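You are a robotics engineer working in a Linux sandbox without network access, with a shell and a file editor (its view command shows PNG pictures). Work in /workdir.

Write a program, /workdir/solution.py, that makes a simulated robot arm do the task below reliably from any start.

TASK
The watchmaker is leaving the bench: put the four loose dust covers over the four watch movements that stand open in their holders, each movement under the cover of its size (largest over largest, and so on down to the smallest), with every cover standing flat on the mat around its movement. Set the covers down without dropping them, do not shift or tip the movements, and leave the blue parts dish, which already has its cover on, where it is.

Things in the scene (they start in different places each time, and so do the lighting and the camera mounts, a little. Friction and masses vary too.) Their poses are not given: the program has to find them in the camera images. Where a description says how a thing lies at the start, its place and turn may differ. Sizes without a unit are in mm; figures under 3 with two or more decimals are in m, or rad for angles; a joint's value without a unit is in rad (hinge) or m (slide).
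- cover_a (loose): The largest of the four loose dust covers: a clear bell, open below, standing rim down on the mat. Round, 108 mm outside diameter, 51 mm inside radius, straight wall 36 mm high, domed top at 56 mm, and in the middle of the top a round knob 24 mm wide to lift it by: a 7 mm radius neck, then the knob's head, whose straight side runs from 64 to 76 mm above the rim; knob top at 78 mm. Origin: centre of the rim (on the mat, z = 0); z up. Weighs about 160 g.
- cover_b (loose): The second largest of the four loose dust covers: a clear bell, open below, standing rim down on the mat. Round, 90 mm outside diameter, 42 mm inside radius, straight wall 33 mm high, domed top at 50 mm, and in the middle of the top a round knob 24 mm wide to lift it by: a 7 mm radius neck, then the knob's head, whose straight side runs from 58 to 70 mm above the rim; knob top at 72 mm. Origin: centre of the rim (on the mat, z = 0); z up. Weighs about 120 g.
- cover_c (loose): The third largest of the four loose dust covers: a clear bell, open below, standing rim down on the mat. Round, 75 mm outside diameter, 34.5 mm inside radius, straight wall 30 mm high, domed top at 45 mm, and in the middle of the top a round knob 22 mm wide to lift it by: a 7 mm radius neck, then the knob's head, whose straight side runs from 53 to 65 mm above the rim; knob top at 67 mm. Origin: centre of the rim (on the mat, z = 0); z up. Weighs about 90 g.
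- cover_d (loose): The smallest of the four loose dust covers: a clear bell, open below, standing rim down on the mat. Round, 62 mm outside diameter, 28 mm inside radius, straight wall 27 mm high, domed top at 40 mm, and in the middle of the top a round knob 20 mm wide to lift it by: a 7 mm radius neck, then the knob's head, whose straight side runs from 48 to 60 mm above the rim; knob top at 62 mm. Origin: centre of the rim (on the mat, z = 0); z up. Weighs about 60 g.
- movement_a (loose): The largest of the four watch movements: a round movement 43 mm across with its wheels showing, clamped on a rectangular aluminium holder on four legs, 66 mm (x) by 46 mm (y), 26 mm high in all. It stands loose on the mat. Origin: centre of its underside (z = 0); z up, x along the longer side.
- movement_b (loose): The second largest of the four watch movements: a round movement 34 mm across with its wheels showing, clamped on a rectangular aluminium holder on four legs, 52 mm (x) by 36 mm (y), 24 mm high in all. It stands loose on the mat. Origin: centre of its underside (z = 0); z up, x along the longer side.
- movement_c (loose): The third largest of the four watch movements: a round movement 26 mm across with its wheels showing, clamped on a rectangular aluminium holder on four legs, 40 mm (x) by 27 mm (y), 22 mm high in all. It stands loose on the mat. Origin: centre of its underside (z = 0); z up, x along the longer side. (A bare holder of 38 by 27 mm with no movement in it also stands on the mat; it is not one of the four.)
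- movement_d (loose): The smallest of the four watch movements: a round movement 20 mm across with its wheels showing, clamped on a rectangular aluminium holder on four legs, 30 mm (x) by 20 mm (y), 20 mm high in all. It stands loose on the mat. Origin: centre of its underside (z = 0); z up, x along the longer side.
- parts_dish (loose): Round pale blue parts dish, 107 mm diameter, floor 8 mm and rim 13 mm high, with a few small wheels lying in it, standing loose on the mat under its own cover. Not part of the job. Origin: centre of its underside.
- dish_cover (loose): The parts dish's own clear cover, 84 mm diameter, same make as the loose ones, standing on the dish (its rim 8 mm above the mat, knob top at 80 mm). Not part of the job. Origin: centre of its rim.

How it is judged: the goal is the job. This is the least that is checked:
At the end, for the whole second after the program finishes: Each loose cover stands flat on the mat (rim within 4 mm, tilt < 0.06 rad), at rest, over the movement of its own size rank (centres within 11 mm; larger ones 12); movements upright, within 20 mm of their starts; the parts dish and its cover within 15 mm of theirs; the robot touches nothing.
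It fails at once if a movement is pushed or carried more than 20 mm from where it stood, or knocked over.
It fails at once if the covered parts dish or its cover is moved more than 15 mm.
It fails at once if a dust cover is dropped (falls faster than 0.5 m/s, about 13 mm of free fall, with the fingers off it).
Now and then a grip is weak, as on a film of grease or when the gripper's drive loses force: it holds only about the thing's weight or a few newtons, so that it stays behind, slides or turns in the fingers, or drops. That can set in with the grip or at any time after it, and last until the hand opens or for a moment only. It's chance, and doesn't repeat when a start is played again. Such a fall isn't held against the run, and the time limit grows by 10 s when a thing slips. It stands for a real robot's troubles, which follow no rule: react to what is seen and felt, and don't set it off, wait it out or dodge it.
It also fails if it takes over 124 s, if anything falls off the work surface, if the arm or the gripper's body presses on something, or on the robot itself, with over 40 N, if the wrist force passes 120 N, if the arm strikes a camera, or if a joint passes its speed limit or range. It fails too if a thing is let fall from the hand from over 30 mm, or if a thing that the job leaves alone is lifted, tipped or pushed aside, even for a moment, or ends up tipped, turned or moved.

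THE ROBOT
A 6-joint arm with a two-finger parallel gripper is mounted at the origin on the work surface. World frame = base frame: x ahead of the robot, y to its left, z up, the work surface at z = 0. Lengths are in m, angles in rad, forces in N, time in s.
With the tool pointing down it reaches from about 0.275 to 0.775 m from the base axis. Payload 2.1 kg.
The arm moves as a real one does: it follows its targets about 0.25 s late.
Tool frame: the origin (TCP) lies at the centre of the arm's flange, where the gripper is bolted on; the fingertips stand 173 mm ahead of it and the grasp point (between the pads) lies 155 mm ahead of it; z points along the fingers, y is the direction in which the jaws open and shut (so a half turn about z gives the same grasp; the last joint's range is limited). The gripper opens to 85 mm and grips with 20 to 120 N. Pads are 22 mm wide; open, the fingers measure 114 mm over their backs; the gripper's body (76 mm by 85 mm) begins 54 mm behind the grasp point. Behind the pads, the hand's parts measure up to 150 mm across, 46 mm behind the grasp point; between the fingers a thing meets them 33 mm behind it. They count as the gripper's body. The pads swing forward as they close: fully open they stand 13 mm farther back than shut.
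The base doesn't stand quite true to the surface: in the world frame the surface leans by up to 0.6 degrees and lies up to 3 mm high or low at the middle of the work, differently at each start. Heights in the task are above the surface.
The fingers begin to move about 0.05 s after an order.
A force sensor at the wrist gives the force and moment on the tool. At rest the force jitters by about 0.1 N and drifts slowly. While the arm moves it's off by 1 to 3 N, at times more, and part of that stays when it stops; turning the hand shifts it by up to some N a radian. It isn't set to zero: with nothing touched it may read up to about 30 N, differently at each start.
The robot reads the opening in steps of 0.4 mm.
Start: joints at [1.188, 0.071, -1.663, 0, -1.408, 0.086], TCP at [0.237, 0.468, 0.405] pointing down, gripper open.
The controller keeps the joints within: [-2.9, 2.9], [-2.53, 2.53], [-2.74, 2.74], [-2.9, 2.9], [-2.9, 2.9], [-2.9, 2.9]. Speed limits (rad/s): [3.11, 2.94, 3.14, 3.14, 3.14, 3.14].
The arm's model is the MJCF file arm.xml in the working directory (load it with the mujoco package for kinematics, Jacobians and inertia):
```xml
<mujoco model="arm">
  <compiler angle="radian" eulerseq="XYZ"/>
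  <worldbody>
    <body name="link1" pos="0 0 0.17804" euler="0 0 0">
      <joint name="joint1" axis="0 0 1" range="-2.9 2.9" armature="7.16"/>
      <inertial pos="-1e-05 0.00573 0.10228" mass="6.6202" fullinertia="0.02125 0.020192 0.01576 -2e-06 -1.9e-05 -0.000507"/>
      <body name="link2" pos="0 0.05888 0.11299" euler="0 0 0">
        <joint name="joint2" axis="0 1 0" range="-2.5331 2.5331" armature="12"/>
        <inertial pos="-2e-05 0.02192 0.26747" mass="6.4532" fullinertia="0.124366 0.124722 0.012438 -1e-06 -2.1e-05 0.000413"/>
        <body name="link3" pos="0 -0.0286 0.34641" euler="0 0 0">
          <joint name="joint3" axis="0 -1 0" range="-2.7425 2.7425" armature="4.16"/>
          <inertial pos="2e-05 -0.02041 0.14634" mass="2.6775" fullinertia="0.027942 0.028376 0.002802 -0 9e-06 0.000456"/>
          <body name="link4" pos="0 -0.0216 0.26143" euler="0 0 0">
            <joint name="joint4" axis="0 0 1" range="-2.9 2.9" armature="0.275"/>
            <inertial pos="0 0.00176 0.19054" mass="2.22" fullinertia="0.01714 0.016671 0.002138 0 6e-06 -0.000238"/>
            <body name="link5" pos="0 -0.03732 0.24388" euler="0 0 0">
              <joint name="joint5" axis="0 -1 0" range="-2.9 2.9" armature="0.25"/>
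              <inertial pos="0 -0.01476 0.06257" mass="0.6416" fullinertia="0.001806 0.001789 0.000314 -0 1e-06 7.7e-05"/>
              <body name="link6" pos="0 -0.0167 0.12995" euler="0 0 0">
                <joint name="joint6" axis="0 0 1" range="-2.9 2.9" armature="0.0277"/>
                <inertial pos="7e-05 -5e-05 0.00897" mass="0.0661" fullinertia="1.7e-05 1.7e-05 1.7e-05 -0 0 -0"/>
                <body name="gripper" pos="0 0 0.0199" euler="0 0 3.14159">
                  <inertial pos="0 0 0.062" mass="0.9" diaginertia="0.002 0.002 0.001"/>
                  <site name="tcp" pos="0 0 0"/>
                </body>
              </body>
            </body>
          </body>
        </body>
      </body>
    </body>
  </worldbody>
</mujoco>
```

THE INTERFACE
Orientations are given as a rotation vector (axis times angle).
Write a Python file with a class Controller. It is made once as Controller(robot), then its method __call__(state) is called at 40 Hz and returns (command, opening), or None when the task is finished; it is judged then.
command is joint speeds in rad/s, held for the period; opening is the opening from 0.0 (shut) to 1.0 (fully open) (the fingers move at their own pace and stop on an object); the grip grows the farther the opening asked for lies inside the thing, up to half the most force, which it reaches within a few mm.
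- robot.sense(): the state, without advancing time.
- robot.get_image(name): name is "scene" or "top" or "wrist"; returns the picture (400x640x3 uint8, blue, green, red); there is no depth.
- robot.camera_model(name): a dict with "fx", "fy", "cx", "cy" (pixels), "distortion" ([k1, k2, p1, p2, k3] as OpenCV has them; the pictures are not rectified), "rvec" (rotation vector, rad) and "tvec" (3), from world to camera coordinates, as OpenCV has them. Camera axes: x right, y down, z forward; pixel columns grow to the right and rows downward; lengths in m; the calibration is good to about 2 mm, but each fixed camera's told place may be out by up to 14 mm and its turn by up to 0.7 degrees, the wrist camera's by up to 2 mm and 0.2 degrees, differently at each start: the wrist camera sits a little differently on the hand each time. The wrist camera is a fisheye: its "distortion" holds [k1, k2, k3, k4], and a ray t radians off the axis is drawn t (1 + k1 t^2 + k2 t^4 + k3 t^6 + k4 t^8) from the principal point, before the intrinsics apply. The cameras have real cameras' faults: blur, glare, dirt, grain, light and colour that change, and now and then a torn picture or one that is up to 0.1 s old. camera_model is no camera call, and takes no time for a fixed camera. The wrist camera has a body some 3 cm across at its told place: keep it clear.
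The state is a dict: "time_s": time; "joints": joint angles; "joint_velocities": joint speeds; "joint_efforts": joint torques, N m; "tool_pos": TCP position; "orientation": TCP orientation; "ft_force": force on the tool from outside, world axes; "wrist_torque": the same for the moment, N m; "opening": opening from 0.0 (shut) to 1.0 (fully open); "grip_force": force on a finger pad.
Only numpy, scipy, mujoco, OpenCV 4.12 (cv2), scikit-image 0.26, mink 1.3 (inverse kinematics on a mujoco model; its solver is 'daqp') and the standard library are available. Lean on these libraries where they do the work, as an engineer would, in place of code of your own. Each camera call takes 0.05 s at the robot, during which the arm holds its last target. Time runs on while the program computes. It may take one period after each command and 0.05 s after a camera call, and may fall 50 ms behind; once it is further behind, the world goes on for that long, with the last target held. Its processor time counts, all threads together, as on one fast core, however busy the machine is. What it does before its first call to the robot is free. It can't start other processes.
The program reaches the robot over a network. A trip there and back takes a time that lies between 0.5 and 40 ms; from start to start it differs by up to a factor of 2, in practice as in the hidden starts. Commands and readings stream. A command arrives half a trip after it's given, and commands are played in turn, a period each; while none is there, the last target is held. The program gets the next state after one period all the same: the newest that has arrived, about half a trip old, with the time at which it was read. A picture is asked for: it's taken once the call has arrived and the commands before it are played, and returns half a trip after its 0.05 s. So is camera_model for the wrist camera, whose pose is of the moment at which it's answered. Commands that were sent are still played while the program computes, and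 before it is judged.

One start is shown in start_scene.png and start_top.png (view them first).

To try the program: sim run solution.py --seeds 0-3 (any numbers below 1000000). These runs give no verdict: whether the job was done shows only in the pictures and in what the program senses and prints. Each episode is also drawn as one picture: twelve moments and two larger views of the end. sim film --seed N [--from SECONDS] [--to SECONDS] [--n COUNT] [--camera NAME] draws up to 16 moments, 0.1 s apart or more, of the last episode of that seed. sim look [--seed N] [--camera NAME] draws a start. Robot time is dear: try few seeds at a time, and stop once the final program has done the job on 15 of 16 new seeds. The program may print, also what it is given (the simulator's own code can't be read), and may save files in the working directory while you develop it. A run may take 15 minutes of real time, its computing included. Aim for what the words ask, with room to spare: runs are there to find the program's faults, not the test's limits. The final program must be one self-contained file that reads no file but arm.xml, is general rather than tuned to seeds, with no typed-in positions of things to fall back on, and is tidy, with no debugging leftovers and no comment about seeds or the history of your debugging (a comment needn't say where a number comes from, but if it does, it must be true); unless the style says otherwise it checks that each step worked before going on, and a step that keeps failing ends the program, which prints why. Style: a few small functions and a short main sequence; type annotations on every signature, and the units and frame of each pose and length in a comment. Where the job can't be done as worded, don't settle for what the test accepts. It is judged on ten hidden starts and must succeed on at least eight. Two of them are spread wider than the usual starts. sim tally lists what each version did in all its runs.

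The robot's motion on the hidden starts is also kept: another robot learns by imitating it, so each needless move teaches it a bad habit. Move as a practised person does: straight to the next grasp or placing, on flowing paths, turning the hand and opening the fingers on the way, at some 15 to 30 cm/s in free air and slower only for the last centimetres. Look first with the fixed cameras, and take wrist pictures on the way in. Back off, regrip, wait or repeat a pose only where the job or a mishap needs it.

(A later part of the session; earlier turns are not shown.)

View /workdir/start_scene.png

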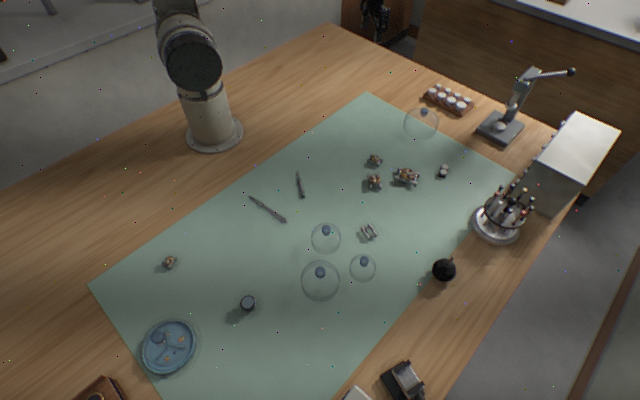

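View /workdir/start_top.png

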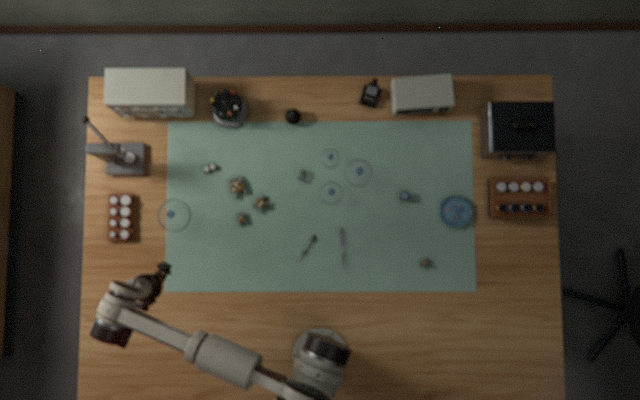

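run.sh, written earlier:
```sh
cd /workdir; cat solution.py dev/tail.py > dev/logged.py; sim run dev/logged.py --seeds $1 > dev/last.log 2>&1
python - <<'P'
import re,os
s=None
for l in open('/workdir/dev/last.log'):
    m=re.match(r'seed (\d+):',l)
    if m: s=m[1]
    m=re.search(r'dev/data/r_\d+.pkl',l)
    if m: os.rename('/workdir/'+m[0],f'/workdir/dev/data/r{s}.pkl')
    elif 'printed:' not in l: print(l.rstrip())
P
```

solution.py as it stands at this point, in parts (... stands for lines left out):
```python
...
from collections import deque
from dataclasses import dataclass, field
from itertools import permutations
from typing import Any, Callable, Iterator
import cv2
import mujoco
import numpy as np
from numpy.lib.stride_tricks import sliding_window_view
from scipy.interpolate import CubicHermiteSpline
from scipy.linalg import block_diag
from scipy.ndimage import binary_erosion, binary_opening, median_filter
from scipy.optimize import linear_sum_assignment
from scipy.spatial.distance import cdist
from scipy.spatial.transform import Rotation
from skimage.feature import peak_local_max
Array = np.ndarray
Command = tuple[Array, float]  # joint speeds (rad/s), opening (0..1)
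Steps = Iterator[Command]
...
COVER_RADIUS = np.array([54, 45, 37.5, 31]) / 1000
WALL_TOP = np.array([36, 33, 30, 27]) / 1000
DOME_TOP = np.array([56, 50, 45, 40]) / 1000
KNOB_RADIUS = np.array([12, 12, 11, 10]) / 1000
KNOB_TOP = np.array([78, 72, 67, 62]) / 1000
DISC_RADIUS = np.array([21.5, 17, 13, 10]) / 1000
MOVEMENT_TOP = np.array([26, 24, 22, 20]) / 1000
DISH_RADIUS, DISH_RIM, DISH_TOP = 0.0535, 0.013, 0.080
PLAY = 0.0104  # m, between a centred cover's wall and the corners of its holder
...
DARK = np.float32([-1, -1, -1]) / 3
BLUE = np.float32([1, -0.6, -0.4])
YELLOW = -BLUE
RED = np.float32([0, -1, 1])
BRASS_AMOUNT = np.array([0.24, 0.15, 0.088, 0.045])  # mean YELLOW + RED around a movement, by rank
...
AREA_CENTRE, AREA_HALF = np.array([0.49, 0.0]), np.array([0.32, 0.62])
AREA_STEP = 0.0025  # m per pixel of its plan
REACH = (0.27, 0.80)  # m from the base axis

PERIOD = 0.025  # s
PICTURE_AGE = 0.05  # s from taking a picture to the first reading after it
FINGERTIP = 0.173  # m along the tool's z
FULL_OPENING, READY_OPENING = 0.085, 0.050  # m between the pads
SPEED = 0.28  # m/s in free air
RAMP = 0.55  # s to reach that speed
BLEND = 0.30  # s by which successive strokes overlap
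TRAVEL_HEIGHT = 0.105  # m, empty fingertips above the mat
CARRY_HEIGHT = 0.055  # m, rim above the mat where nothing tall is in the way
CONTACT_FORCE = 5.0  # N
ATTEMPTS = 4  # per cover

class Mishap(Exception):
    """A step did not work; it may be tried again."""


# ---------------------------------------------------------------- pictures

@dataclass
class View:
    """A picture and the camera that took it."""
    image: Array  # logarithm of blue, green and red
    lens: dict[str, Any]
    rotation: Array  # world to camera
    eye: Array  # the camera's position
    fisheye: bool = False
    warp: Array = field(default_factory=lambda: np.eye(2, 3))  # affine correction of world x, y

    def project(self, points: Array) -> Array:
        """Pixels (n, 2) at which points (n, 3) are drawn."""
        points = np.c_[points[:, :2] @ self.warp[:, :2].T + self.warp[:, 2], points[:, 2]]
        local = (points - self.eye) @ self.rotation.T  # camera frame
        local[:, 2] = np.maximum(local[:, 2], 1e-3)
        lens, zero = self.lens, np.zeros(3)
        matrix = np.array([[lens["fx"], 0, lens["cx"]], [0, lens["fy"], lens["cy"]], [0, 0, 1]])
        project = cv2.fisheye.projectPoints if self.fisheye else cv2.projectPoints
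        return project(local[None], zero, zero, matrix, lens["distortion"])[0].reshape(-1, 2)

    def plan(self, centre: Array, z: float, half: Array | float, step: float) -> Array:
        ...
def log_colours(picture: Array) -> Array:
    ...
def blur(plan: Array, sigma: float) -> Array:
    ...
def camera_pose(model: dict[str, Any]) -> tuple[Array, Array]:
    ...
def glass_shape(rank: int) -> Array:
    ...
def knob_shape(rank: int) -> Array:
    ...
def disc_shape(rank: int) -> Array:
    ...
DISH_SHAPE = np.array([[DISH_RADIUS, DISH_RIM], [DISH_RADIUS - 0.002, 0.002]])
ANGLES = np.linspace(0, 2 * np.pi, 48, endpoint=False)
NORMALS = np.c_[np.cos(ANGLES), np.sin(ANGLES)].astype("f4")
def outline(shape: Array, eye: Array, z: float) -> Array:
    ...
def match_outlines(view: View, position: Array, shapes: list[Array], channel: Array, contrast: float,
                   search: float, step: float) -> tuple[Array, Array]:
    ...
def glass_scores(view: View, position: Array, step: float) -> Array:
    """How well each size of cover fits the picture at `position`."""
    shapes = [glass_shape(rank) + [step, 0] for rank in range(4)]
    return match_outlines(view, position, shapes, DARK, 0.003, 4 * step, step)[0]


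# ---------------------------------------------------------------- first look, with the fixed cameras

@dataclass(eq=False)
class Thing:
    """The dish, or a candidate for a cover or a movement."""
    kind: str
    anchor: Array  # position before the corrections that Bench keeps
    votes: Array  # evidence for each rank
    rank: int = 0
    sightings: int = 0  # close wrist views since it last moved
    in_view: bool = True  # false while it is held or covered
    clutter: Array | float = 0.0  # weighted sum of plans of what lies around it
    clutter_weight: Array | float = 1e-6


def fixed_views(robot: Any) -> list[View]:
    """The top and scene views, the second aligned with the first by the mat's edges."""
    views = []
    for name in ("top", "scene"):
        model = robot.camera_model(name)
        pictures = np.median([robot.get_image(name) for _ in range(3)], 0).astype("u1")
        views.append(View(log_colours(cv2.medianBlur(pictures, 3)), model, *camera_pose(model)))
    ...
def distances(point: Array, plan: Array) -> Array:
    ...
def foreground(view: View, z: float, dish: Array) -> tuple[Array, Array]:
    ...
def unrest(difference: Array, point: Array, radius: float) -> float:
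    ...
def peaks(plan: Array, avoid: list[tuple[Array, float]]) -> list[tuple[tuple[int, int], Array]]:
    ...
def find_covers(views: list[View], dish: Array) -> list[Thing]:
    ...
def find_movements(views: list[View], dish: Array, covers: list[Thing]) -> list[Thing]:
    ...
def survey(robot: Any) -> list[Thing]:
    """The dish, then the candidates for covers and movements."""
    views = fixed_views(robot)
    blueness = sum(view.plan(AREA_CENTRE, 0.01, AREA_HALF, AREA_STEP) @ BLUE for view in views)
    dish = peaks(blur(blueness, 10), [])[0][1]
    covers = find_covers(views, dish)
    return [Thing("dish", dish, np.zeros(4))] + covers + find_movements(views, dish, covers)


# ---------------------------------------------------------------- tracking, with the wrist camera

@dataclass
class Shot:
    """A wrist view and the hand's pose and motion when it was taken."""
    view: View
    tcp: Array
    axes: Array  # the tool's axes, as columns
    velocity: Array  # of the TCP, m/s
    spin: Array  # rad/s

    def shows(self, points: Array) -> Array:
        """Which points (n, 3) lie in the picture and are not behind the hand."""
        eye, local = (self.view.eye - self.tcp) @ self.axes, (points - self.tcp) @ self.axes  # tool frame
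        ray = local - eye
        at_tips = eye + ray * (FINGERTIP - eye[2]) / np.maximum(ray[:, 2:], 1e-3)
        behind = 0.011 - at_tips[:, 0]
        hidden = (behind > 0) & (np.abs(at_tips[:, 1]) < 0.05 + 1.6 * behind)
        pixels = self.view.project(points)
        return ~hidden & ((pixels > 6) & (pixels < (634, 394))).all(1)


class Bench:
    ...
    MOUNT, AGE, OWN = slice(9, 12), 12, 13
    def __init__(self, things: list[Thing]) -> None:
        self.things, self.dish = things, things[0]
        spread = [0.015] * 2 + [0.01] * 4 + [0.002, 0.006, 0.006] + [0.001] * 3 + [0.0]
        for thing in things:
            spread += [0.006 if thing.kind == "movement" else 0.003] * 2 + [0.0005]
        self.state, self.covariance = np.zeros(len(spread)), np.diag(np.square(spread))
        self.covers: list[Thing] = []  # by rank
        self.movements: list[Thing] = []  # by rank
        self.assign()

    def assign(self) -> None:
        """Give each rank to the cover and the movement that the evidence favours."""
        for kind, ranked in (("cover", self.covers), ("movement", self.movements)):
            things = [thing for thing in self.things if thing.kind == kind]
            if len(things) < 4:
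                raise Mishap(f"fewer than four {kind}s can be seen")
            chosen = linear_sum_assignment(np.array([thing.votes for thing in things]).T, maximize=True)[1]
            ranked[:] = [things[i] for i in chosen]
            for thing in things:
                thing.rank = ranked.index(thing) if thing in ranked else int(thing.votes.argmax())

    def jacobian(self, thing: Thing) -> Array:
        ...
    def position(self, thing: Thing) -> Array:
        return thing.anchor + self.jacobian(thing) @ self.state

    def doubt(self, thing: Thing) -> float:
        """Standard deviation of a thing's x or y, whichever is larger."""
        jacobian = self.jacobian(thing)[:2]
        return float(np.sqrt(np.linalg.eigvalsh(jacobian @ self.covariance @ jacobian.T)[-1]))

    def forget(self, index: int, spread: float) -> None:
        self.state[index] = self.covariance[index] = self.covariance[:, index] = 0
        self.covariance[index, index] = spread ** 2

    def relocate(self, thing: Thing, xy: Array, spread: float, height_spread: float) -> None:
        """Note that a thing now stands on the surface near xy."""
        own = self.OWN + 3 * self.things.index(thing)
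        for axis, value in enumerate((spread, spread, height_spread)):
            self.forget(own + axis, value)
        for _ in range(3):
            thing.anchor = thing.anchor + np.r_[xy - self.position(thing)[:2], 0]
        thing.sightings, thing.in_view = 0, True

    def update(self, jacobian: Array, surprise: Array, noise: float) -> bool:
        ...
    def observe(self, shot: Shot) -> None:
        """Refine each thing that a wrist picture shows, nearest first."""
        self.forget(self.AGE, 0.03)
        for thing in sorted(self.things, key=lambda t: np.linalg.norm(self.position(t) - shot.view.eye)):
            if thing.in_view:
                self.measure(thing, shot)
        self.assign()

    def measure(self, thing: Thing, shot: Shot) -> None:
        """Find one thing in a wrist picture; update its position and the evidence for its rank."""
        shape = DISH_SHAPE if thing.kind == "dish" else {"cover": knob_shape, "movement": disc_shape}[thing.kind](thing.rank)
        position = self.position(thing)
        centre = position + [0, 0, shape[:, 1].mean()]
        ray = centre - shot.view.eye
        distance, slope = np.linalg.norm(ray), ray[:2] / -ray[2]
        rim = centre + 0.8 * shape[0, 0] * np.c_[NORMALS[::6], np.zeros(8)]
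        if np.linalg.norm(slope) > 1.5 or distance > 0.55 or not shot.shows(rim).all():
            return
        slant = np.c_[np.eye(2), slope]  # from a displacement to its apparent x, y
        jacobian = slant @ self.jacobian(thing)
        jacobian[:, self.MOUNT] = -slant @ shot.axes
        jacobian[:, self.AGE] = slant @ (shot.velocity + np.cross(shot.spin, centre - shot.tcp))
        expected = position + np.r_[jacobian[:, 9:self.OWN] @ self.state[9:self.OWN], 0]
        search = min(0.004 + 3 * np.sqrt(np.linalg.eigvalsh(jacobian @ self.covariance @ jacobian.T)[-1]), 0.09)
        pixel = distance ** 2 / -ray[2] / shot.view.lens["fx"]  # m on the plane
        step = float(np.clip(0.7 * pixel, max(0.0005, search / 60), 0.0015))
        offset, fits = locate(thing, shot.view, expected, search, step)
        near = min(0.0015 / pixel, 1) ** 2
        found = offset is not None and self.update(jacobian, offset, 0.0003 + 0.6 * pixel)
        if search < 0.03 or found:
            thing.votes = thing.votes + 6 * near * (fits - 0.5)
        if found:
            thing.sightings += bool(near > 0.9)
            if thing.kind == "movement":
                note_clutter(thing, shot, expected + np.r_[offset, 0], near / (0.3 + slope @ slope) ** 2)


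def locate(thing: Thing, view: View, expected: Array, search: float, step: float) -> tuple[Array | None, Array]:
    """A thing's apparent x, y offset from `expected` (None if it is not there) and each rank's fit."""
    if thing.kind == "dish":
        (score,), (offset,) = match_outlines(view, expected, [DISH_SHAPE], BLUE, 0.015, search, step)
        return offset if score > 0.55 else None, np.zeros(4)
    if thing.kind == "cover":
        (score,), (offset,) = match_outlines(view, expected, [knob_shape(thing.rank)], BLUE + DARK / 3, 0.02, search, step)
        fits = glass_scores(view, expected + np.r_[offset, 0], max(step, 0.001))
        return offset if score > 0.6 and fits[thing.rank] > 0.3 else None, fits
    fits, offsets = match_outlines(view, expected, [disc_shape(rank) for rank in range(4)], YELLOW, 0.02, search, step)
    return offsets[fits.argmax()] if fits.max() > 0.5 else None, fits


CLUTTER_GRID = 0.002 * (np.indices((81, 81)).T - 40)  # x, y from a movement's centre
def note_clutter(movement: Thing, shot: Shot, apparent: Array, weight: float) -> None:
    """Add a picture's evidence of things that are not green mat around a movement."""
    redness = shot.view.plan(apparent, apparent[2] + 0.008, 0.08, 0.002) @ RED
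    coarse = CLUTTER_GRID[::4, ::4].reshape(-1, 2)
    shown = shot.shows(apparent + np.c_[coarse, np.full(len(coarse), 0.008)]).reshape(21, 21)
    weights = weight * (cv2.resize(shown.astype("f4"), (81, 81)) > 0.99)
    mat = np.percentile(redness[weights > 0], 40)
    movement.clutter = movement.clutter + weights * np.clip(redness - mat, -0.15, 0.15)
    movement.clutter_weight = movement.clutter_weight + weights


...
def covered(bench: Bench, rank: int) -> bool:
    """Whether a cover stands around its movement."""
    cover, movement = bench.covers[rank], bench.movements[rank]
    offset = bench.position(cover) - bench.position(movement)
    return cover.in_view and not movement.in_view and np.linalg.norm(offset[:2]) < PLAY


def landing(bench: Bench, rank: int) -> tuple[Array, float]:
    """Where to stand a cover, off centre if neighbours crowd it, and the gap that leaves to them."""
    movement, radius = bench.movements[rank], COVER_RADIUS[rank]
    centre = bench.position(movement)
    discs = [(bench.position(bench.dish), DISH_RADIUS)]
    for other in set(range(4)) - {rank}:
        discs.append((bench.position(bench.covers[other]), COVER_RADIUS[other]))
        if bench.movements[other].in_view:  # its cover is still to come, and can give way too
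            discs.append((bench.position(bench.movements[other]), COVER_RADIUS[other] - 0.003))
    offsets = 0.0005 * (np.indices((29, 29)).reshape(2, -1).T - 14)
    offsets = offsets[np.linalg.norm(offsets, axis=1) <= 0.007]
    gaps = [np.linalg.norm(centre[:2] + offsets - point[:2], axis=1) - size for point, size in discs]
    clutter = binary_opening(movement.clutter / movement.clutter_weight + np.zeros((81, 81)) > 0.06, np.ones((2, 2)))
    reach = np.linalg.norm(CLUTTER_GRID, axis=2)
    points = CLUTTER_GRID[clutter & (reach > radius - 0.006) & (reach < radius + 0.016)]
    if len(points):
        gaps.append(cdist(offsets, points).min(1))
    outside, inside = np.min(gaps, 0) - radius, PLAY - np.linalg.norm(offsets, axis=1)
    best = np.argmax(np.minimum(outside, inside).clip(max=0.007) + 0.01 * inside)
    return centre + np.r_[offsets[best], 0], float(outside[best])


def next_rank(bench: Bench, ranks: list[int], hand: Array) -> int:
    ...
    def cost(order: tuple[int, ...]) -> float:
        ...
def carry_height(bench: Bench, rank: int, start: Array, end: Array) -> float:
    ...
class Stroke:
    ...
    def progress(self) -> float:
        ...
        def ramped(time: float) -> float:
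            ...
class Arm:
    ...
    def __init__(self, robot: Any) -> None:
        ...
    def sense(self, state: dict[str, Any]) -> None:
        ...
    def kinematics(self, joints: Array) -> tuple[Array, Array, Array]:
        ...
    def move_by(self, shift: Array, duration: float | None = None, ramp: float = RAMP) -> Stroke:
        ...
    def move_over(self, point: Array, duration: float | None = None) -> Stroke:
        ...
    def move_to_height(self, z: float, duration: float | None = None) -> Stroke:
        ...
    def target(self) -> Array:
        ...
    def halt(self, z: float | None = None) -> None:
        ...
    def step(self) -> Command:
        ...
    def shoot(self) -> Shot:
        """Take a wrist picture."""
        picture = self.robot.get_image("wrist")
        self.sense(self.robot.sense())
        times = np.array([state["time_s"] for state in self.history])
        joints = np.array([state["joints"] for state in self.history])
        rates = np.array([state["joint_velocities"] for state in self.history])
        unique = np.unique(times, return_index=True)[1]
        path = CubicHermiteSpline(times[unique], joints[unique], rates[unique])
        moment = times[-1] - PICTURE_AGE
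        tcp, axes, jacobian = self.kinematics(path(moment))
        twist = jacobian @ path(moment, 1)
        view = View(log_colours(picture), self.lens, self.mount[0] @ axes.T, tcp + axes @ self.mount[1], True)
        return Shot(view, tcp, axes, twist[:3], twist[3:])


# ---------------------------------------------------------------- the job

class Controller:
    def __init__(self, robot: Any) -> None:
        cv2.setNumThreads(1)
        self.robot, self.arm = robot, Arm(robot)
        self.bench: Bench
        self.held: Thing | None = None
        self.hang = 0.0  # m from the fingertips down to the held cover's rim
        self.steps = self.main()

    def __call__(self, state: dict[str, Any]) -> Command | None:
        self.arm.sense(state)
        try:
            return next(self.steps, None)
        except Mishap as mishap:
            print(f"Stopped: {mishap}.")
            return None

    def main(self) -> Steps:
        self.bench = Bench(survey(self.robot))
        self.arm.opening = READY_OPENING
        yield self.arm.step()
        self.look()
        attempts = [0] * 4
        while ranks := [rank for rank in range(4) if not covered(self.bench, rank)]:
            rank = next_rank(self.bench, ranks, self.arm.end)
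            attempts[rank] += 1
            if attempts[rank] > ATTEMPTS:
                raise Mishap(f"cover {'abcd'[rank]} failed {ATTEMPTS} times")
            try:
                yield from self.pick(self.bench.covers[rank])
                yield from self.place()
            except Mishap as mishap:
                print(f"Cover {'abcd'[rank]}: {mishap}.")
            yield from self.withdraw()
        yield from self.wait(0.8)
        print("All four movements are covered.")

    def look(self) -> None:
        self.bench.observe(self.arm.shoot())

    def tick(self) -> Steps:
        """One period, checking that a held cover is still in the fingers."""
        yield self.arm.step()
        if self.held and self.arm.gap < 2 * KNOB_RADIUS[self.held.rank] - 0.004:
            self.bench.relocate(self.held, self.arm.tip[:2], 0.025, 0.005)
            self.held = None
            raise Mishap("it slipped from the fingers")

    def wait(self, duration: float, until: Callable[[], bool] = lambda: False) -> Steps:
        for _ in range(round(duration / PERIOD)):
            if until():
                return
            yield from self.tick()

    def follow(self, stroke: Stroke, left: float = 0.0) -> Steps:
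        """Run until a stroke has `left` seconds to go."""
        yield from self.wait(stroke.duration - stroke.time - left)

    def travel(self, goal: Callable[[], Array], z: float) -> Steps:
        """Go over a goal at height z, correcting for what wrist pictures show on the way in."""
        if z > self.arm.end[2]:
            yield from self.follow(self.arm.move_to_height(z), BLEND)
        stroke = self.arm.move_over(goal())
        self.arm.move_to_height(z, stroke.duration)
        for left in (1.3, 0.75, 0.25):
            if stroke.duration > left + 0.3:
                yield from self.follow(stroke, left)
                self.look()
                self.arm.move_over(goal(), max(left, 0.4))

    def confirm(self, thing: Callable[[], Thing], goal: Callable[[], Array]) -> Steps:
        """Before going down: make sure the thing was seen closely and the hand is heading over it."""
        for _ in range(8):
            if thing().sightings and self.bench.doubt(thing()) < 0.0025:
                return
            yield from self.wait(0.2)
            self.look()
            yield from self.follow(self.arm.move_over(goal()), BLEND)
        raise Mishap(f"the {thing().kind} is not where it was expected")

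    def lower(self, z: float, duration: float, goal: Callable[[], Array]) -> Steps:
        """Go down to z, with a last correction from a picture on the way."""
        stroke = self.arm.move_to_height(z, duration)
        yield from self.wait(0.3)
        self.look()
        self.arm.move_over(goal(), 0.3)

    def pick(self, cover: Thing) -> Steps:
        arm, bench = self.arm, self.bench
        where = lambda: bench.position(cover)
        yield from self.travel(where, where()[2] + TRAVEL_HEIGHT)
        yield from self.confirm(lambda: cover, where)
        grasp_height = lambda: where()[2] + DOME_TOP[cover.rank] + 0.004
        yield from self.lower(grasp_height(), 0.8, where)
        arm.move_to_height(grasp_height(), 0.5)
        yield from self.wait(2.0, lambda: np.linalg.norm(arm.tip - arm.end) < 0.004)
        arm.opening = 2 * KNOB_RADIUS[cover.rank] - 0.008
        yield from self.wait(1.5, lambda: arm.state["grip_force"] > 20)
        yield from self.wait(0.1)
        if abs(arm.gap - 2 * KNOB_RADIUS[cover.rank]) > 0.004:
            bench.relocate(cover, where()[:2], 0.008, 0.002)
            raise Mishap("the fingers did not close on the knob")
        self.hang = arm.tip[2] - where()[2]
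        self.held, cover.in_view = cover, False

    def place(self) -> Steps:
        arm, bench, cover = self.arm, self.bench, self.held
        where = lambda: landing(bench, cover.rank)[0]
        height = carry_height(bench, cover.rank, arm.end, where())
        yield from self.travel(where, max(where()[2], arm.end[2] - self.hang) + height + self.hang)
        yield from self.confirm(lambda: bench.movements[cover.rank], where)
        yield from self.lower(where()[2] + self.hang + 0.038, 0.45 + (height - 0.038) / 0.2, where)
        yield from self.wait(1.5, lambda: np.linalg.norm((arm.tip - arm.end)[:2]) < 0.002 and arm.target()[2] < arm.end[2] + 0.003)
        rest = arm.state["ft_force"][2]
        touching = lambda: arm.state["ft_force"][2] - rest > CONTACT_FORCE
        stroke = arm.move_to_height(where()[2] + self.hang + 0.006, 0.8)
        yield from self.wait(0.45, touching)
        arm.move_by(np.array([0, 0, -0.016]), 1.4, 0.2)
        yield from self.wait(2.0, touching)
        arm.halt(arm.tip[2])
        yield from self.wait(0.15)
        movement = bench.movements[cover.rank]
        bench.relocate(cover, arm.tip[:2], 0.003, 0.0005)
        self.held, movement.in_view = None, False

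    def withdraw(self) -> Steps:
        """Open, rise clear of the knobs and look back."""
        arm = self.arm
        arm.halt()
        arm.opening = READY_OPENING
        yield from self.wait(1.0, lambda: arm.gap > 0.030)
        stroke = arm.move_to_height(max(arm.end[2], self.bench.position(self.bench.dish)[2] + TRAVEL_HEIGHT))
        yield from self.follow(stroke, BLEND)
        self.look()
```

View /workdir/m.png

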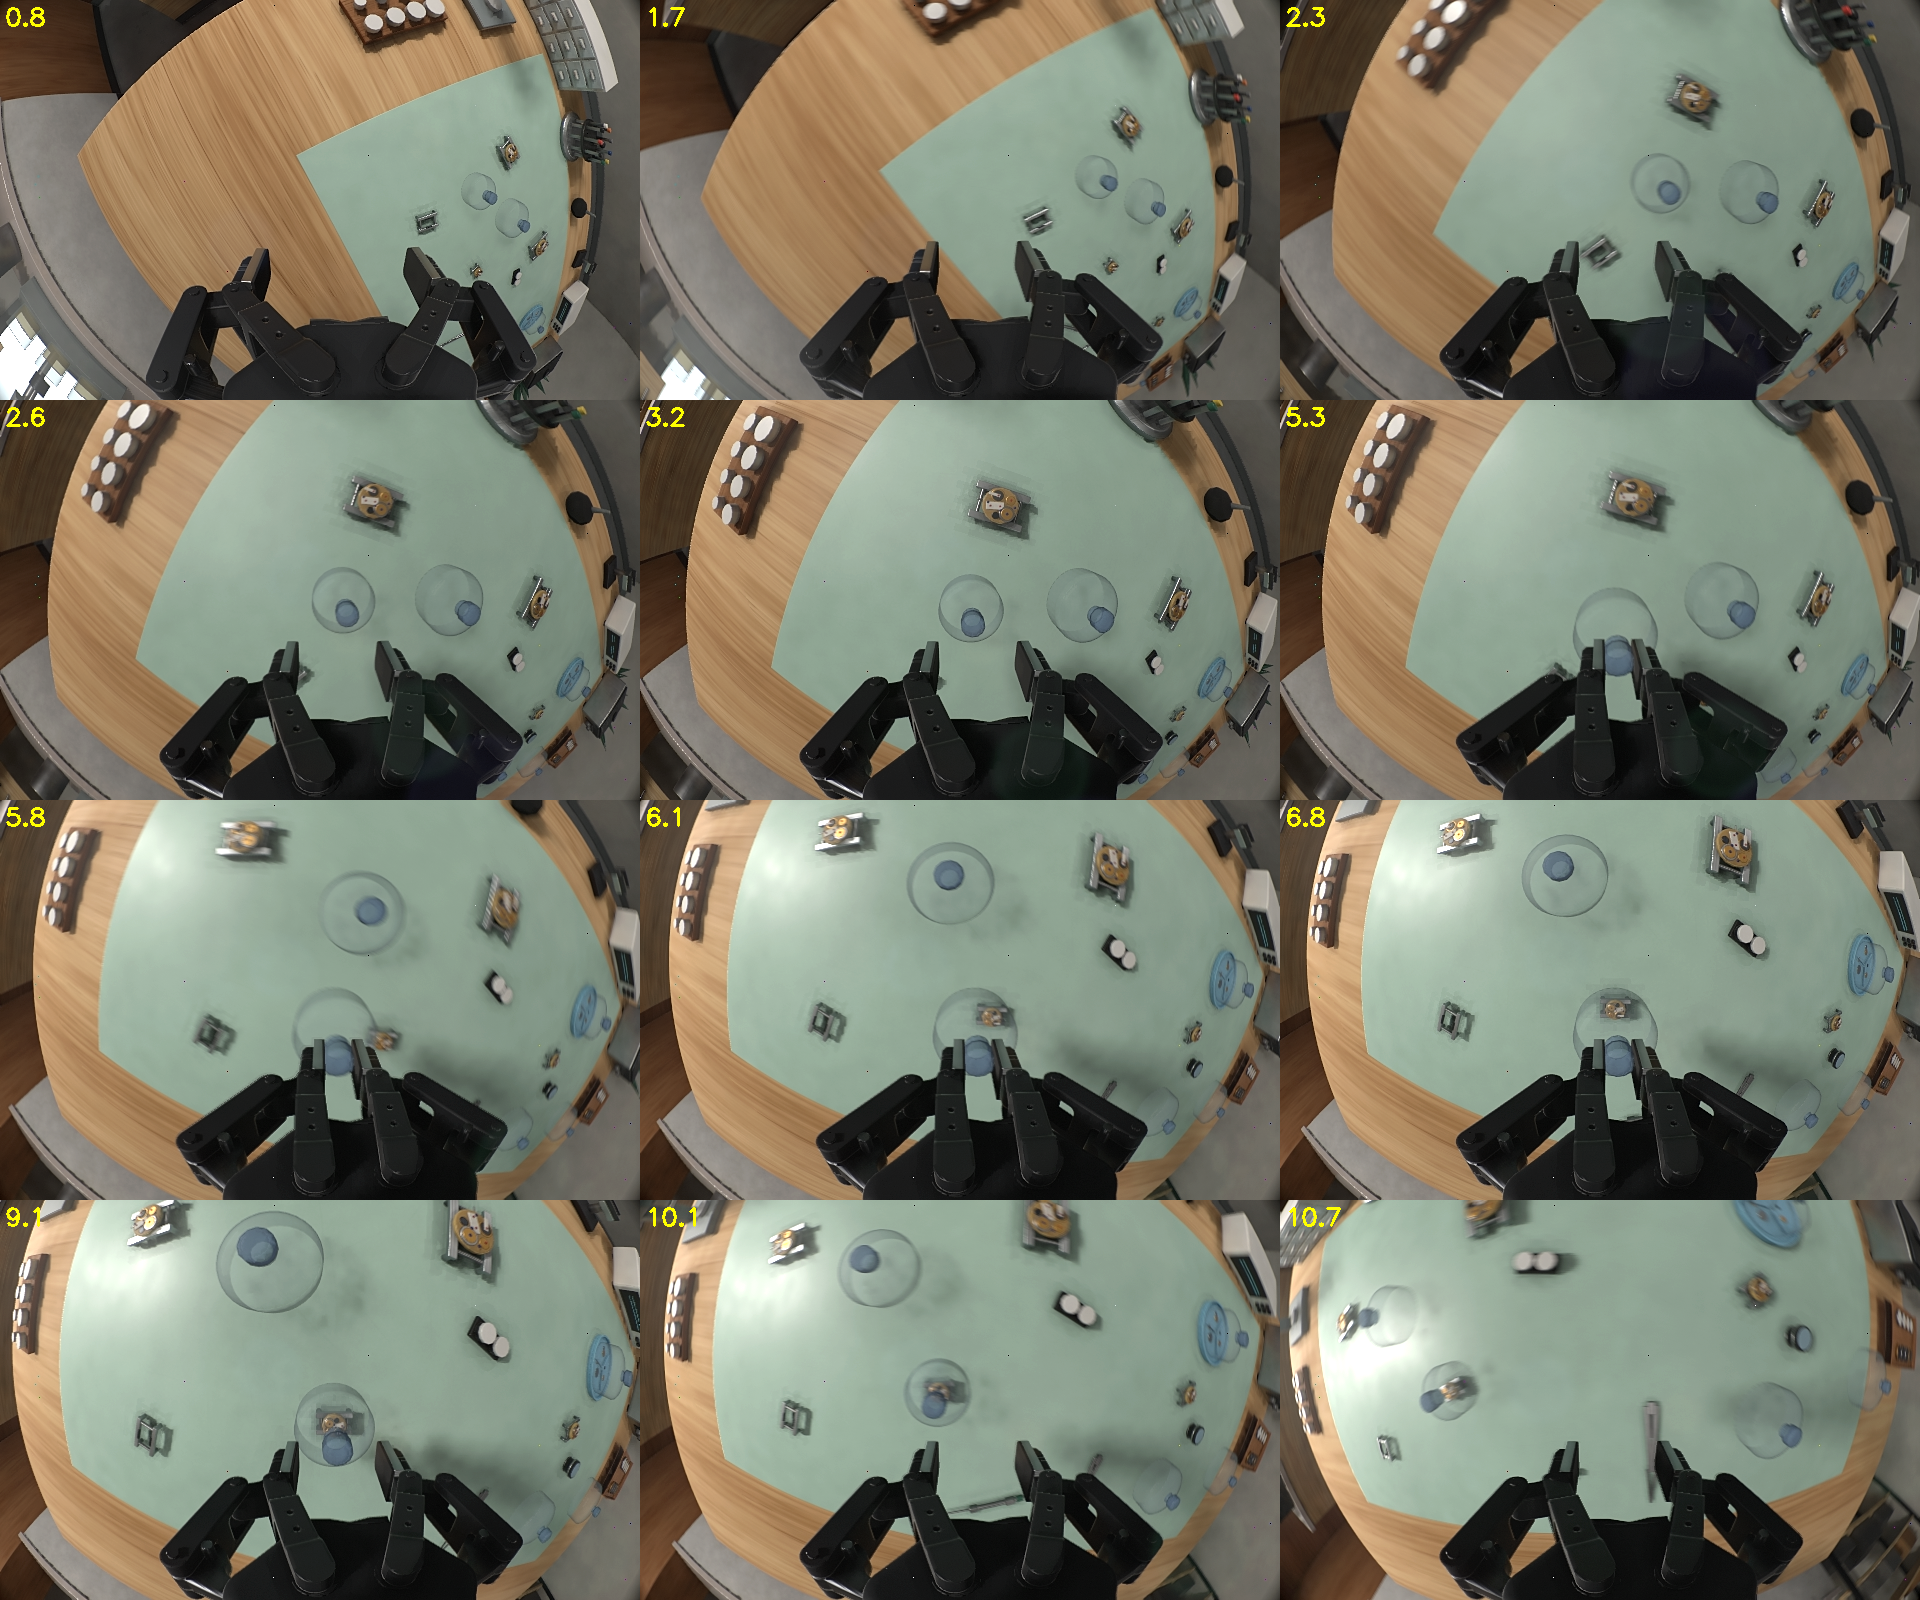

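```bash
cd /workdir; python - <<'E'
s=open('solution.py').read()
def rep(a,b):
    global s
    assert a in s,a
    s=s.replace(a,b)
rep('''    votes: Array  # evidence for each rank
    rank: int = 0
    sightings: int = 0  # close wrist views since it last moved
    in_view: bool = True  # false while it is held or covered
    clutter: Array | float = 0.0  # weighted sum of plans of what lies around it
    clutter_weight: Array | float = 1e-6
''','''    votes: Array  # evidence for each rank, from the fixed cameras and from handling it
    rank: int = 0
    sightings: int = 0  # close wrist views since it last moved
    fits: Mean = field(default_factory=Mean)  # how well each rank fits its wrist views
    clutter: Mean = field(default_factory=Mean)  # redness around a movement, on CLUTTER_GRID

    def evidence(self) -> Array:
        return self.votes + 25 * self.fits.value()
''')
rep('''@dataclass(eq=False)
class Thing:''','''@dataclass
class Mean:
    """A running weighted mean that stays near zero while it has little to go on."""
    total: Array | float = 0.0
    weight: Array | float = 0.3

    def add(self, value: Array, weight: Array | float) -> None:
        self.total, self.weight = self.total + weight * value, self.weight + weight

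    def value(self) -> Array | float:
        return self.total / self.weight


@dataclass(eq=False)
class Thing:''')
rep('''    spin: Array  # rad/s
''','''    spin: Array  # rad/s
    gap: float  # between the pads
''')
rep('''        behind = 0.011 - at_tips[:, 0]
        hidden = (behind > 0) & (np.abs(at_tips[:, 1]) < 0.05 + 1.6 * behind)
''','''        behind, aside = 0.014 - at_tips[:, 0], np.abs(at_tips[:, 1])
        between = (aside < self.gap / 2 - 0.011) & (behind < 0.045)
        hidden = (behind > 0) & (aside < self.gap / 2 + 0.015 + 2 * behind) & ~between
''')
rep("twist[:3], twist[3:])","twist[:3], twist[3:], self.gap)")
rep("np.array([thing.votes for thing in things])","np.array([thing.evidence() for thing in things])")
rep("int(thing.votes.argmax())","int(thing.evidence().argmax())")
rep("thing.sightings, thing.in_view = 0, True","thing.sightings = 0")
rep('''        self.movements: list[Thing] = []  # by rank
''','''        self.movements: list[Thing] = []  # by rank
        self.held: Thing | None = None
''')
rep('''            if thing.in_view:
                self.measure''','''            if thing is not self.held and not (thing.kind == "movement" and self.under_glass(thing)):
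                self.measure''')
rep('''    def forget(self''','''    def standing(self) -> list[Thing]:
        """The covers that are not in the hand."""
        return [cover for cover in self.covers if cover is not self.held]

    def apart(self, first: Thing, second: Thing) -> float:
        return float(np.linalg.norm((self.position(first) - self.position(second))[:2]))

    def under_glass(self, movement: Thing) -> bool:
        return any(self.apart(cover, movement) < COVER_RADIUS[cover.rank] for cover in self.standing())

    def forget(self''')
i=s.index("        search = min(0.004 + 3");j=s.index("def locate(")
s=s[:i]+'''        search = min(0.004 + 3 * np.sqrt(np.linalg.eigvalsh(jacobian @ self.covariance @ jacobian.T)[-1]), 0.05)
        pixel = distance ** 2 / -ray[2] / shot.view.lens["fx"]  # m on the plane
        step = float(np.clip(0.7 * pixel, max(0.0005, search / 40), 0.0015))
        offset, fits = locate(thing, shot.view, expected, search, step)
        found = offset is not None and self.update(jacobian, offset, 0.0003 + 0.7 * pixel)
        weight = min(0.0013 / pixel, 1) ** 4
        thing.fits.add(fits - 0.5, weight if found else weight / 3)
        if found:
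            thing.sightings += bool(pixel < 0.002)
            if thing.kind == "movement":
                note_clutter(thing, shot, expected + np.r_[offset, 0], weight / (0.3 + slope @ slope) ** 2)


'''+s[j:]
rep("YELLOW, 0.02, search, step)","YELLOW, 0.04, search, step)")
rep("    return offsets[fits.argmax()] if fits.max() > 0.5 else None, fits","    return offsets[thing.rank] if fits[thing.rank] > max(0.45, fits.max() - 0.1) else None, fits")
rep('''    movement.clutter = movement.clutter + weights * np.clip(redness - mat, -0.15, 0.15)
    movement.clutter_weight = movement.clutter_weight + weights
''','''    movement.clutter.add(np.clip(redness - mat, -0.15, 0.15), weights)


def find_again(bench: Bench, cover: Thing, view: View) -> Array | None:
    """Search widely for a cover that has got away."""
    others = [bench.position(thing) for thing in bench.covers + [bench.dish] if thing is not cover]
    best, best_fit = None, 0.0
    for shift in 0.04 * (np.indices((7, 7)).reshape(2, -1).T - 3):
        guess = bench.position(cover) + np.r_[shift, 0]
        offset, fits = locate(cover, view, guess, 0.022, 0.0012)
        if offset is not None and fits[cover.rank] > best_fit and cdist([guess + np.r_[offset, 0]], others).min() > 0.035:
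            best, best_fit = guess[:2] + offset, fits[cover.rank]
    return best


def rim_in_hand(shot: Shot, rank: int, gripped: Array) -> Array | None:
    """Where a held cover's rim is now (tool frame), given where it was when gripped; None if unclear."""
    position = shot.tcp + shot.axes @ gripped
    (knob_fit,), (knob,) = match_outlines(shot.view, position, [knob_shape(rank)], BLUE + DARK / 3, 0.02, 0.010, 0.0005)
    (glass_fit,), (glass,) = match_outlines(shot.view, position, [glass_shape(rank)], DARK, 0.006, 0.014, 0.0007)
    print("hand", rank, round(knob_fit, 2), round(glass_fit, 2), (knob @ shot.axes[:2, :2] * 1000).round(1), (glass @ shot.axes[:2, :2] * 1000).round(1))
    return None
''')
rep('''    cover, movement = bench.covers[rank], bench.movements[rank]
    offset = bench.position(cover) - bench.position(movement)
    return cover.in_view and not movement.in_view and np.linalg.norm(offset[:2]) < PLAY''','''    return bench.apart(bench.covers[rank], bench.movements[rank]) < PLAY''')
rep("if bench.movements[other].in_view:  #","if not covered(bench, other):  #")
rep("movement.clutter / movement.clutter_weight +","movement.clutter.value() +")
i=s.index("class Controller:")
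s=s[:i]+'''class Controller:
    def __init__(self, robot: Any) -> None:
        cv2.setNumThreads(1)
        self.robot, self.arm = robot, Arm(robot)
        self.bench: Bench
        self.hang = 0.0  # m from the fingertips down to the held cover's rim
        self.steps = self.main()

    def __call__(self, state: dict[str, Any]) -> Command | None:
        self.arm.sense(state)
        try:
            return next(self.steps, None)
        except Mishap as mishap:
            print(f"Stopped: {mishap}.")
            return None

    def main(self) -> Steps:
        self.bench = Bench(survey(self.robot))
        self.arm.opening = READY_OPENING
        yield self.arm.step()
        self.look()
        attempts = [0] * 4
        while ranks := [rank for rank in range(4) if not covered(self.bench, rank)]:
            rank = next_rank(self.bench, ranks, self.arm.end)
            attempts[rank] += 1
            if attempts[rank] > ATTEMPTS:
                raise Mishap(f"cover {'abcd'[rank]} failed {ATTEMPTS} times")
            cover = self.bench.covers[rank]
            try:
                yield from self.pick(cover)
                yield from self.place(cover)
            except Mishap as mishap:
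                print(f"Cover {'abcd'[rank]}: {mishap}.")
            yield from self.withdraw(cover)
        yield from self.wait(0.6)
        print("All four movements are covered.")

    def look(self) -> Shot:
        shot = self.arm.shoot()
        self.bench.observe(shot)
        if self.bench.held:
            rim_in_hand(shot, self.bench.held.rank, np.array([0, 0, FINGERTIP + self.hang]))
        return shot

    def wait(self, duration: float, until: Callable[[], bool] = lambda: False) -> Steps:
        """Let the strokes run, checking all the while that a held cover is still in the fingers."""
        arm, bench = self.arm, self.bench
        for _ in range(round(duration / PERIOD)):
            if until():
                return
            yield arm.step()
            if bench.held and arm.state["grip_force"] < 0.3 and arm.gap < arm.opening + 0.001:
                bench.relocate(bench.held, arm.tip[:2], 0.02, 0.004)
                bench.held = None
                raise Mishap("it slipped from the fingers")

    def follow(self, stroke: Stroke, left: float = 0.0) -> Steps:
        """Run until a stroke has `left` seconds to go."""
        yield from self.wait(stroke.duration - stroke.time - left)

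    def travel(self, goal: Callable[[], Array], z: float) -> Steps:
        """Go over a goal at height z, correcting for what wrist pictures show on the way in."""
        if z > self.arm.end[2] + 0.01:
            yield from self.follow(self.arm.move_to_height(z), BLEND)
        stroke = self.arm.move_over(goal())
        self.arm.move_to_height(z, stroke.duration)
        for left in (0.95, 0.35):
            if stroke.duration > left + 0.3:
                yield from self.follow(stroke, left)
                self.look()
                self.arm.move_over(goal(), max(left, 0.4))

    def confirm(self, thing: Callable[[], Thing], goal: Callable[[], Array], sightings: int) -> Steps:
        """Go on only once the thing has been seen closely; look again if need be."""
        for _ in range(8):
            if thing().sightings >= sightings and self.bench.doubt(thing()) < 0.003:
                return
            yield from self.wait(0.1)
            self.look()
            yield from self.follow(self.arm.move_over(goal()), BLEND)
        raise Mishap(f"the {thing().kind} is not where it was expected")

    def approach(self, thing: Callable[[], Thing], goal: Callable[[], Array], height: float, hover: float) -> Steps:
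        """Travel at `height` above a goal and sink to `hover` above it, with a last picture on the way."""
        arm = self.arm
        yield from self.travel(goal, goal()[2] + height)
        yield from self.confirm(thing, goal, 0)
        stroke = arm.move_to_height(goal()[2] + hover, 0.65 + (height - hover) / SPEED)
        yield from self.follow(stroke, 0.25)
        self.look()
        arm.move_over(goal(), 0.3)
        yield from self.confirm(thing, goal, 2)

    def pick(self, cover: Thing) -> Steps:
        arm, bench = self.arm, self.bench
        where = lambda: bench.position(cover)
        yield from self.approach(lambda: cover, where, TRAVEL_HEIGHT, KNOB_TOP[cover.rank] + 0.006)
        arm.move_to_height(where()[2] + DOME_TOP[cover.rank] + 0.0035, 0.6)
        yield from self.wait(2.0, lambda: np.linalg.norm(arm.tip - arm.end) < 0.005)
        arm.opening = 2 * KNOB_RADIUS[cover.rank] - SQUEEZE
        yield from self.wait(1.0, lambda: arm.state["grip_force"] > 12)
        if arm.state["grip_force"] < 12 or arm.gap > 2 * KNOB_RADIUS[cover.rank] + 0.003:
            bench.relocate(cover, where()[:2], 0.005, 0.002)
            raise Mishap("the fingers got no proper hold of the knob")
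        self.hang = arm.tip[2] - where()[2]
        cover.votes[cover.rank] += 100
        bench.held = cover

    def place(self, cover: Thing) -> Steps:
        arm, bench = self.arm, self.bench
        where = lambda: landing(bench, cover.rank)[0] + [0, 0, self.hang]
        height = carry_height(bench, cover.rank, arm.end, where()) + max(arm.end[2] - where()[2], 0)
        yield from self.approach(lambda: bench.movements[cover.rank], where, height, 0.040)
        yield from self.wait(1.5, lambda: np.linalg.norm((arm.tip - arm.end)[:2]) < 0.005)
        rest = arm.state["ft_force"][2]
        touching = lambda: arm.state["ft_force"][2] - rest > CONTACT_FORCE
        arm.move_to_height(where()[2] + 0.005, 0.8)
        yield from self.wait(0.45, touching)
        arm.move_by(np.array([0, 0, -0.016]), 1.8, 0.2)
        yield from self.wait(2.0, touching)
        arm.halt(arm.tip[2] + 0.0003)
        print("down", cover.rank, ((arm.tip - where()) * 1000).round(1), "offset", ((where() - bench.position(bench.movements[cover.rank]))[:2] * 1000).round(1), "gap", round(landing(bench, cover.rank)[1] * 1000, 1))
        yield from self.wait(0.05)
        bench.movements[cover.rank].votes[cover.rank] += 100
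        bench.relocate(cover, arm.tip[:2], 0.003, 0.0005)
        bench.held = None

    def withdraw(self, cover: Thing) -> Steps:
        """Open, rise clear of the knobs and see where the cover stands."""
        arm, bench = self.arm, self.bench
        arm.opening = READY_OPENING
        yield from self.wait(1.0, lambda: arm.gap > 0.027)
        arm.halt()
        stroke = arm.move_to_height(max(arm.end[2], bench.position(cover)[2] + TRAVEL_HEIGHT))
        yield from self.follow(stroke, 0.2)
        self.look()
        for rise in (0.0, 0.05, 0.08):
            if cover.sightings:
                return
            yield from self.follow(arm.move_by(np.array([0, 0, rise])))
            if (found := find_again(bench, cover, arm.shoot().view)) is not None:
                bench.relocate(cover, found, 0.004, 0.004)
                return
        raise Mishap("a cover is lost")
'''
rep("SPEED = 0.28","SQUEEZE = 0.003  # m by which the opening asked for lies inside the knob\nSPEED = 0.28")
open('solution.py','w').write(s)
E
bash dev/run.sh 1,11,16,22 || true; cat dev/last.log | head -3
```

```text
seed 1: ran (32.92 s, 0.23 s of it while the program computed)
  peaks (forces smoothed over 0.04 s; joint_speed as a share of its limit): {'wrist_N': 22.25, 'joint_speed': 0.28}
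    hand 0 0.53 0.38 [-0.5  1.6] [-2.1 -0.7]
    hand 0 0.54 0.6 [-0.7 -1.7] [-1.8 -0.2]
    down 0 [0.2 0.1 0. ] offset [ 1.5 -4. ] gap 6.0
    hand 3 0.69 0.64 [ 0.3 -0.4] [-0.1 -0.2]
    hand 3 0.72 0.6 [ 0.  -0.6] [-0.5  0. ]
    hand 3 0.69 0.64 [-0.  -0.3] [-0.9 -0.1]
    down 3 [ 0.2 -0.1  0.8] offset [0. 0.] gap 129.5
    hand 1 0.66 0.68 [-0.3 -0.5] [-1.3  0.5]
    hand 1 0.76 0.63 [-0.5 -0.2] [-1.3  0.7]
    hand 1 0.8 0.72 [-0.5 -0.3] [-1.4  0.3]
    down 1 [ 0.2 -0.1 -0. ] offset [0. 0.] gap 120.0
    hand 2 0.76 0.7 [-0.2 -0.2] [-0.9 -0. ]
    hand 2 0.75 0.74 [-0.1 -0.1] [-1.   0.1]
    down 2 [ 0.2 -0.   0.5] offset [0. 0.] gap 120.6
    All four movements are covered.
seed 11: ran (35.2 s, 0.21 s of it while the program computed)
  peaks (forces smoothed over 0.04 s; joint_speed as a share of its limit): {'wrist_N': 18.73, 'joint_speed': 0.24}
    hand 2 0.5 0.65 [1.5 4.2] [-0.9  2. ]
    hand 2 0.52 0.69 [0.6 1.4] [-0.7  1.8]
    hand 2 0.53 0.66 [0.5 0.4] [-0.5  1.7]
    hand 2 0.58 0.69 [0.4 0.7] [-0.7  1.9]
    down 2 [ 0.2 -0.2  2.3] offset [0. 0.] gap 112.4
    hand 3 0.49 0.62 [1.5 5.2] [-0.1  2.1]
    hand 3 0.49 0.7 [1.7 5.2] [0.4 1.9]
    hand 3 0.48 0.67 [1.2 0.4] [0.8 1.8]
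    down 3 [ 0.3 -0.   0.6] offset [0. 0.] gap 121.9
    hand 0 0.65 0.76 [0.3 1.4] [-0.2  1.7]
    hand 0 0.59 0.72 [0.8 4.3] [-0.3  1.6]
    hand 0 0.53 0.62 [0.9 4.1] [-0.6  2. ]
    down 0 [ 0.2 -0.1  0.5] offset [0. 0.] gap 9.8
    hand 1 0.54 0.81 [1.2 4.3] [-0.2  2.1]
    hand 1 0.54 0.76 [1.  4.2] [-0.3  2.1]
    down 1 [ 0.2 -0.   0.4] offset [7. 0.] gap 1.1
    All four movements are covered.
seed 16: ran (38.47 s, 0.16 s of it while the program computed)
  peaks (forces smoothed over 0.04 s; joint_speed as a share of its limit): {'wrist_N': 26.39, 'joint_speed': 0.26}
    hand 1 0.62 0.61 [-1.2  0.7] [-1.7  1.6]
    hand 1 0.53 0.51 [-0.6  3.1] [-1.9  1.4]
    hand 1 0.59 0.44 [-0.1  3.5] [-1.7  1.2]
    hand 1 0.55 0.64 [-0.7  3.2] [-1.5  1.4]
    down 1 [ 0.3 -0.3  1.4] offset [ 6.5 -2.5] gap 0.3
    hand 0 0.64 0.6 [-0.7  0.7] [-1.2  1.1]
    hand 0 0.57 0.43 [-0.1  3. ] [-0.8  1.4]
    hand 0 0.58 0.49 [-0.7  2.8] [-1.2  1.4]
    down 0 [ 0.3 -0.3 -0.1] offset [-5.5  2.5] gap 4.5
    hand 3 0.63 0.67 [-0.6  0.7] [-1.1  1.5]
    hand 3 0.7 0.53 [-1.   0.8] [-0.8  1.3]
    hand 3 0.64 0.63 [-1.1  0.8] [-1.6  1.3]
    down 3 [ 0.5  0.2 -0.1] offset [0. 0.] gap 33.6
    hand 2 0.75 0.76 [-0.6  0.8] [-1.1  1. ]
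    hand 2 0.58 0.65 [-1.1  1.3] [-1.   1.1]
    hand 2 0.51 0.74 [-0.9  1.9] [-1.1  1.2]
    down 2 [ 0.4  0.3 -0.1] offset [0. 0.] gap 29.3
    All four movements are covered.
seed 22: ran (39.53 s, 0.42 s of it while the program computed)
  peaks (forces smoothed over 0.04 s; joint_speed as a share of its limit): {'wrist_N': 21.09, 'joint_speed': 0.23}
    Cover c: it slipped from the fingers.
    Cover c: it slipped from the fingers.
    hand 2 0.56 0.51 [2.3 3.9] [-0.7  1.6]
    hand 2 0.54 0.71 [0.1 1.1] [-0.6  2.1]
    down 2 [0.2 0.1 0.8] offset [0. 0.] gap 30.8
    hand 0 0.75 0.83 [0.4 0.9] [-0.2  1.6]
    hand 0 0.73 0.71 [0.1 0.9] [-0.3  1.3]
    hand 0 0.76 0.6 [0.3 1. ] [-0.2  1.9]
    hand 0 0.68 0.76 [0.2 1.1] [-0.1  1.6]
    down 0 [ 0.1 -0.3 10.3] offset [ 6.  -0.5] gap 4.7
    hand 1 0.69 0.79 [0.9 0.8] [0.4 1.7]
    hand 1 0.71 0.77 [1.2 0.9] [0.3 1.6]
    down 1 [0.1 0.  0.2] offset [0. 0.] gap 48.6
    hand 3 0.75 0.68 [0.9 0.8] [0.4 1.5]
    hand 3 0.7 0.62 [0.9 0.6] [0.6 1.3]
    hand 3 0.54 0.58 [0.5 1. ] [-0.3  1.5]
    down 3 [ 0.1 -0.1 -1.4] offset [-5.5 -1. ] gap 4.7
    All four movements are covered.
seed 1 drawn, picture: /workdir/pics/film_30_1.png
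seed 11 drawn, picture: /workdir/pics/film_30_11.png
seed 16 drawn, picture: /workdir/pics/film_30_16.png
seed 22 drawn, picture: /workdir/pics/film_30_22.png
4 run
seed 1: ran (32.92 s, 0.23 s of it while the program computed)
  peaks (forces smoothed over 0.04 s; joint_speed as a share of its limit): {'wrist_N': 22.25, 'joint_speed': 0.28}
  printed:
```

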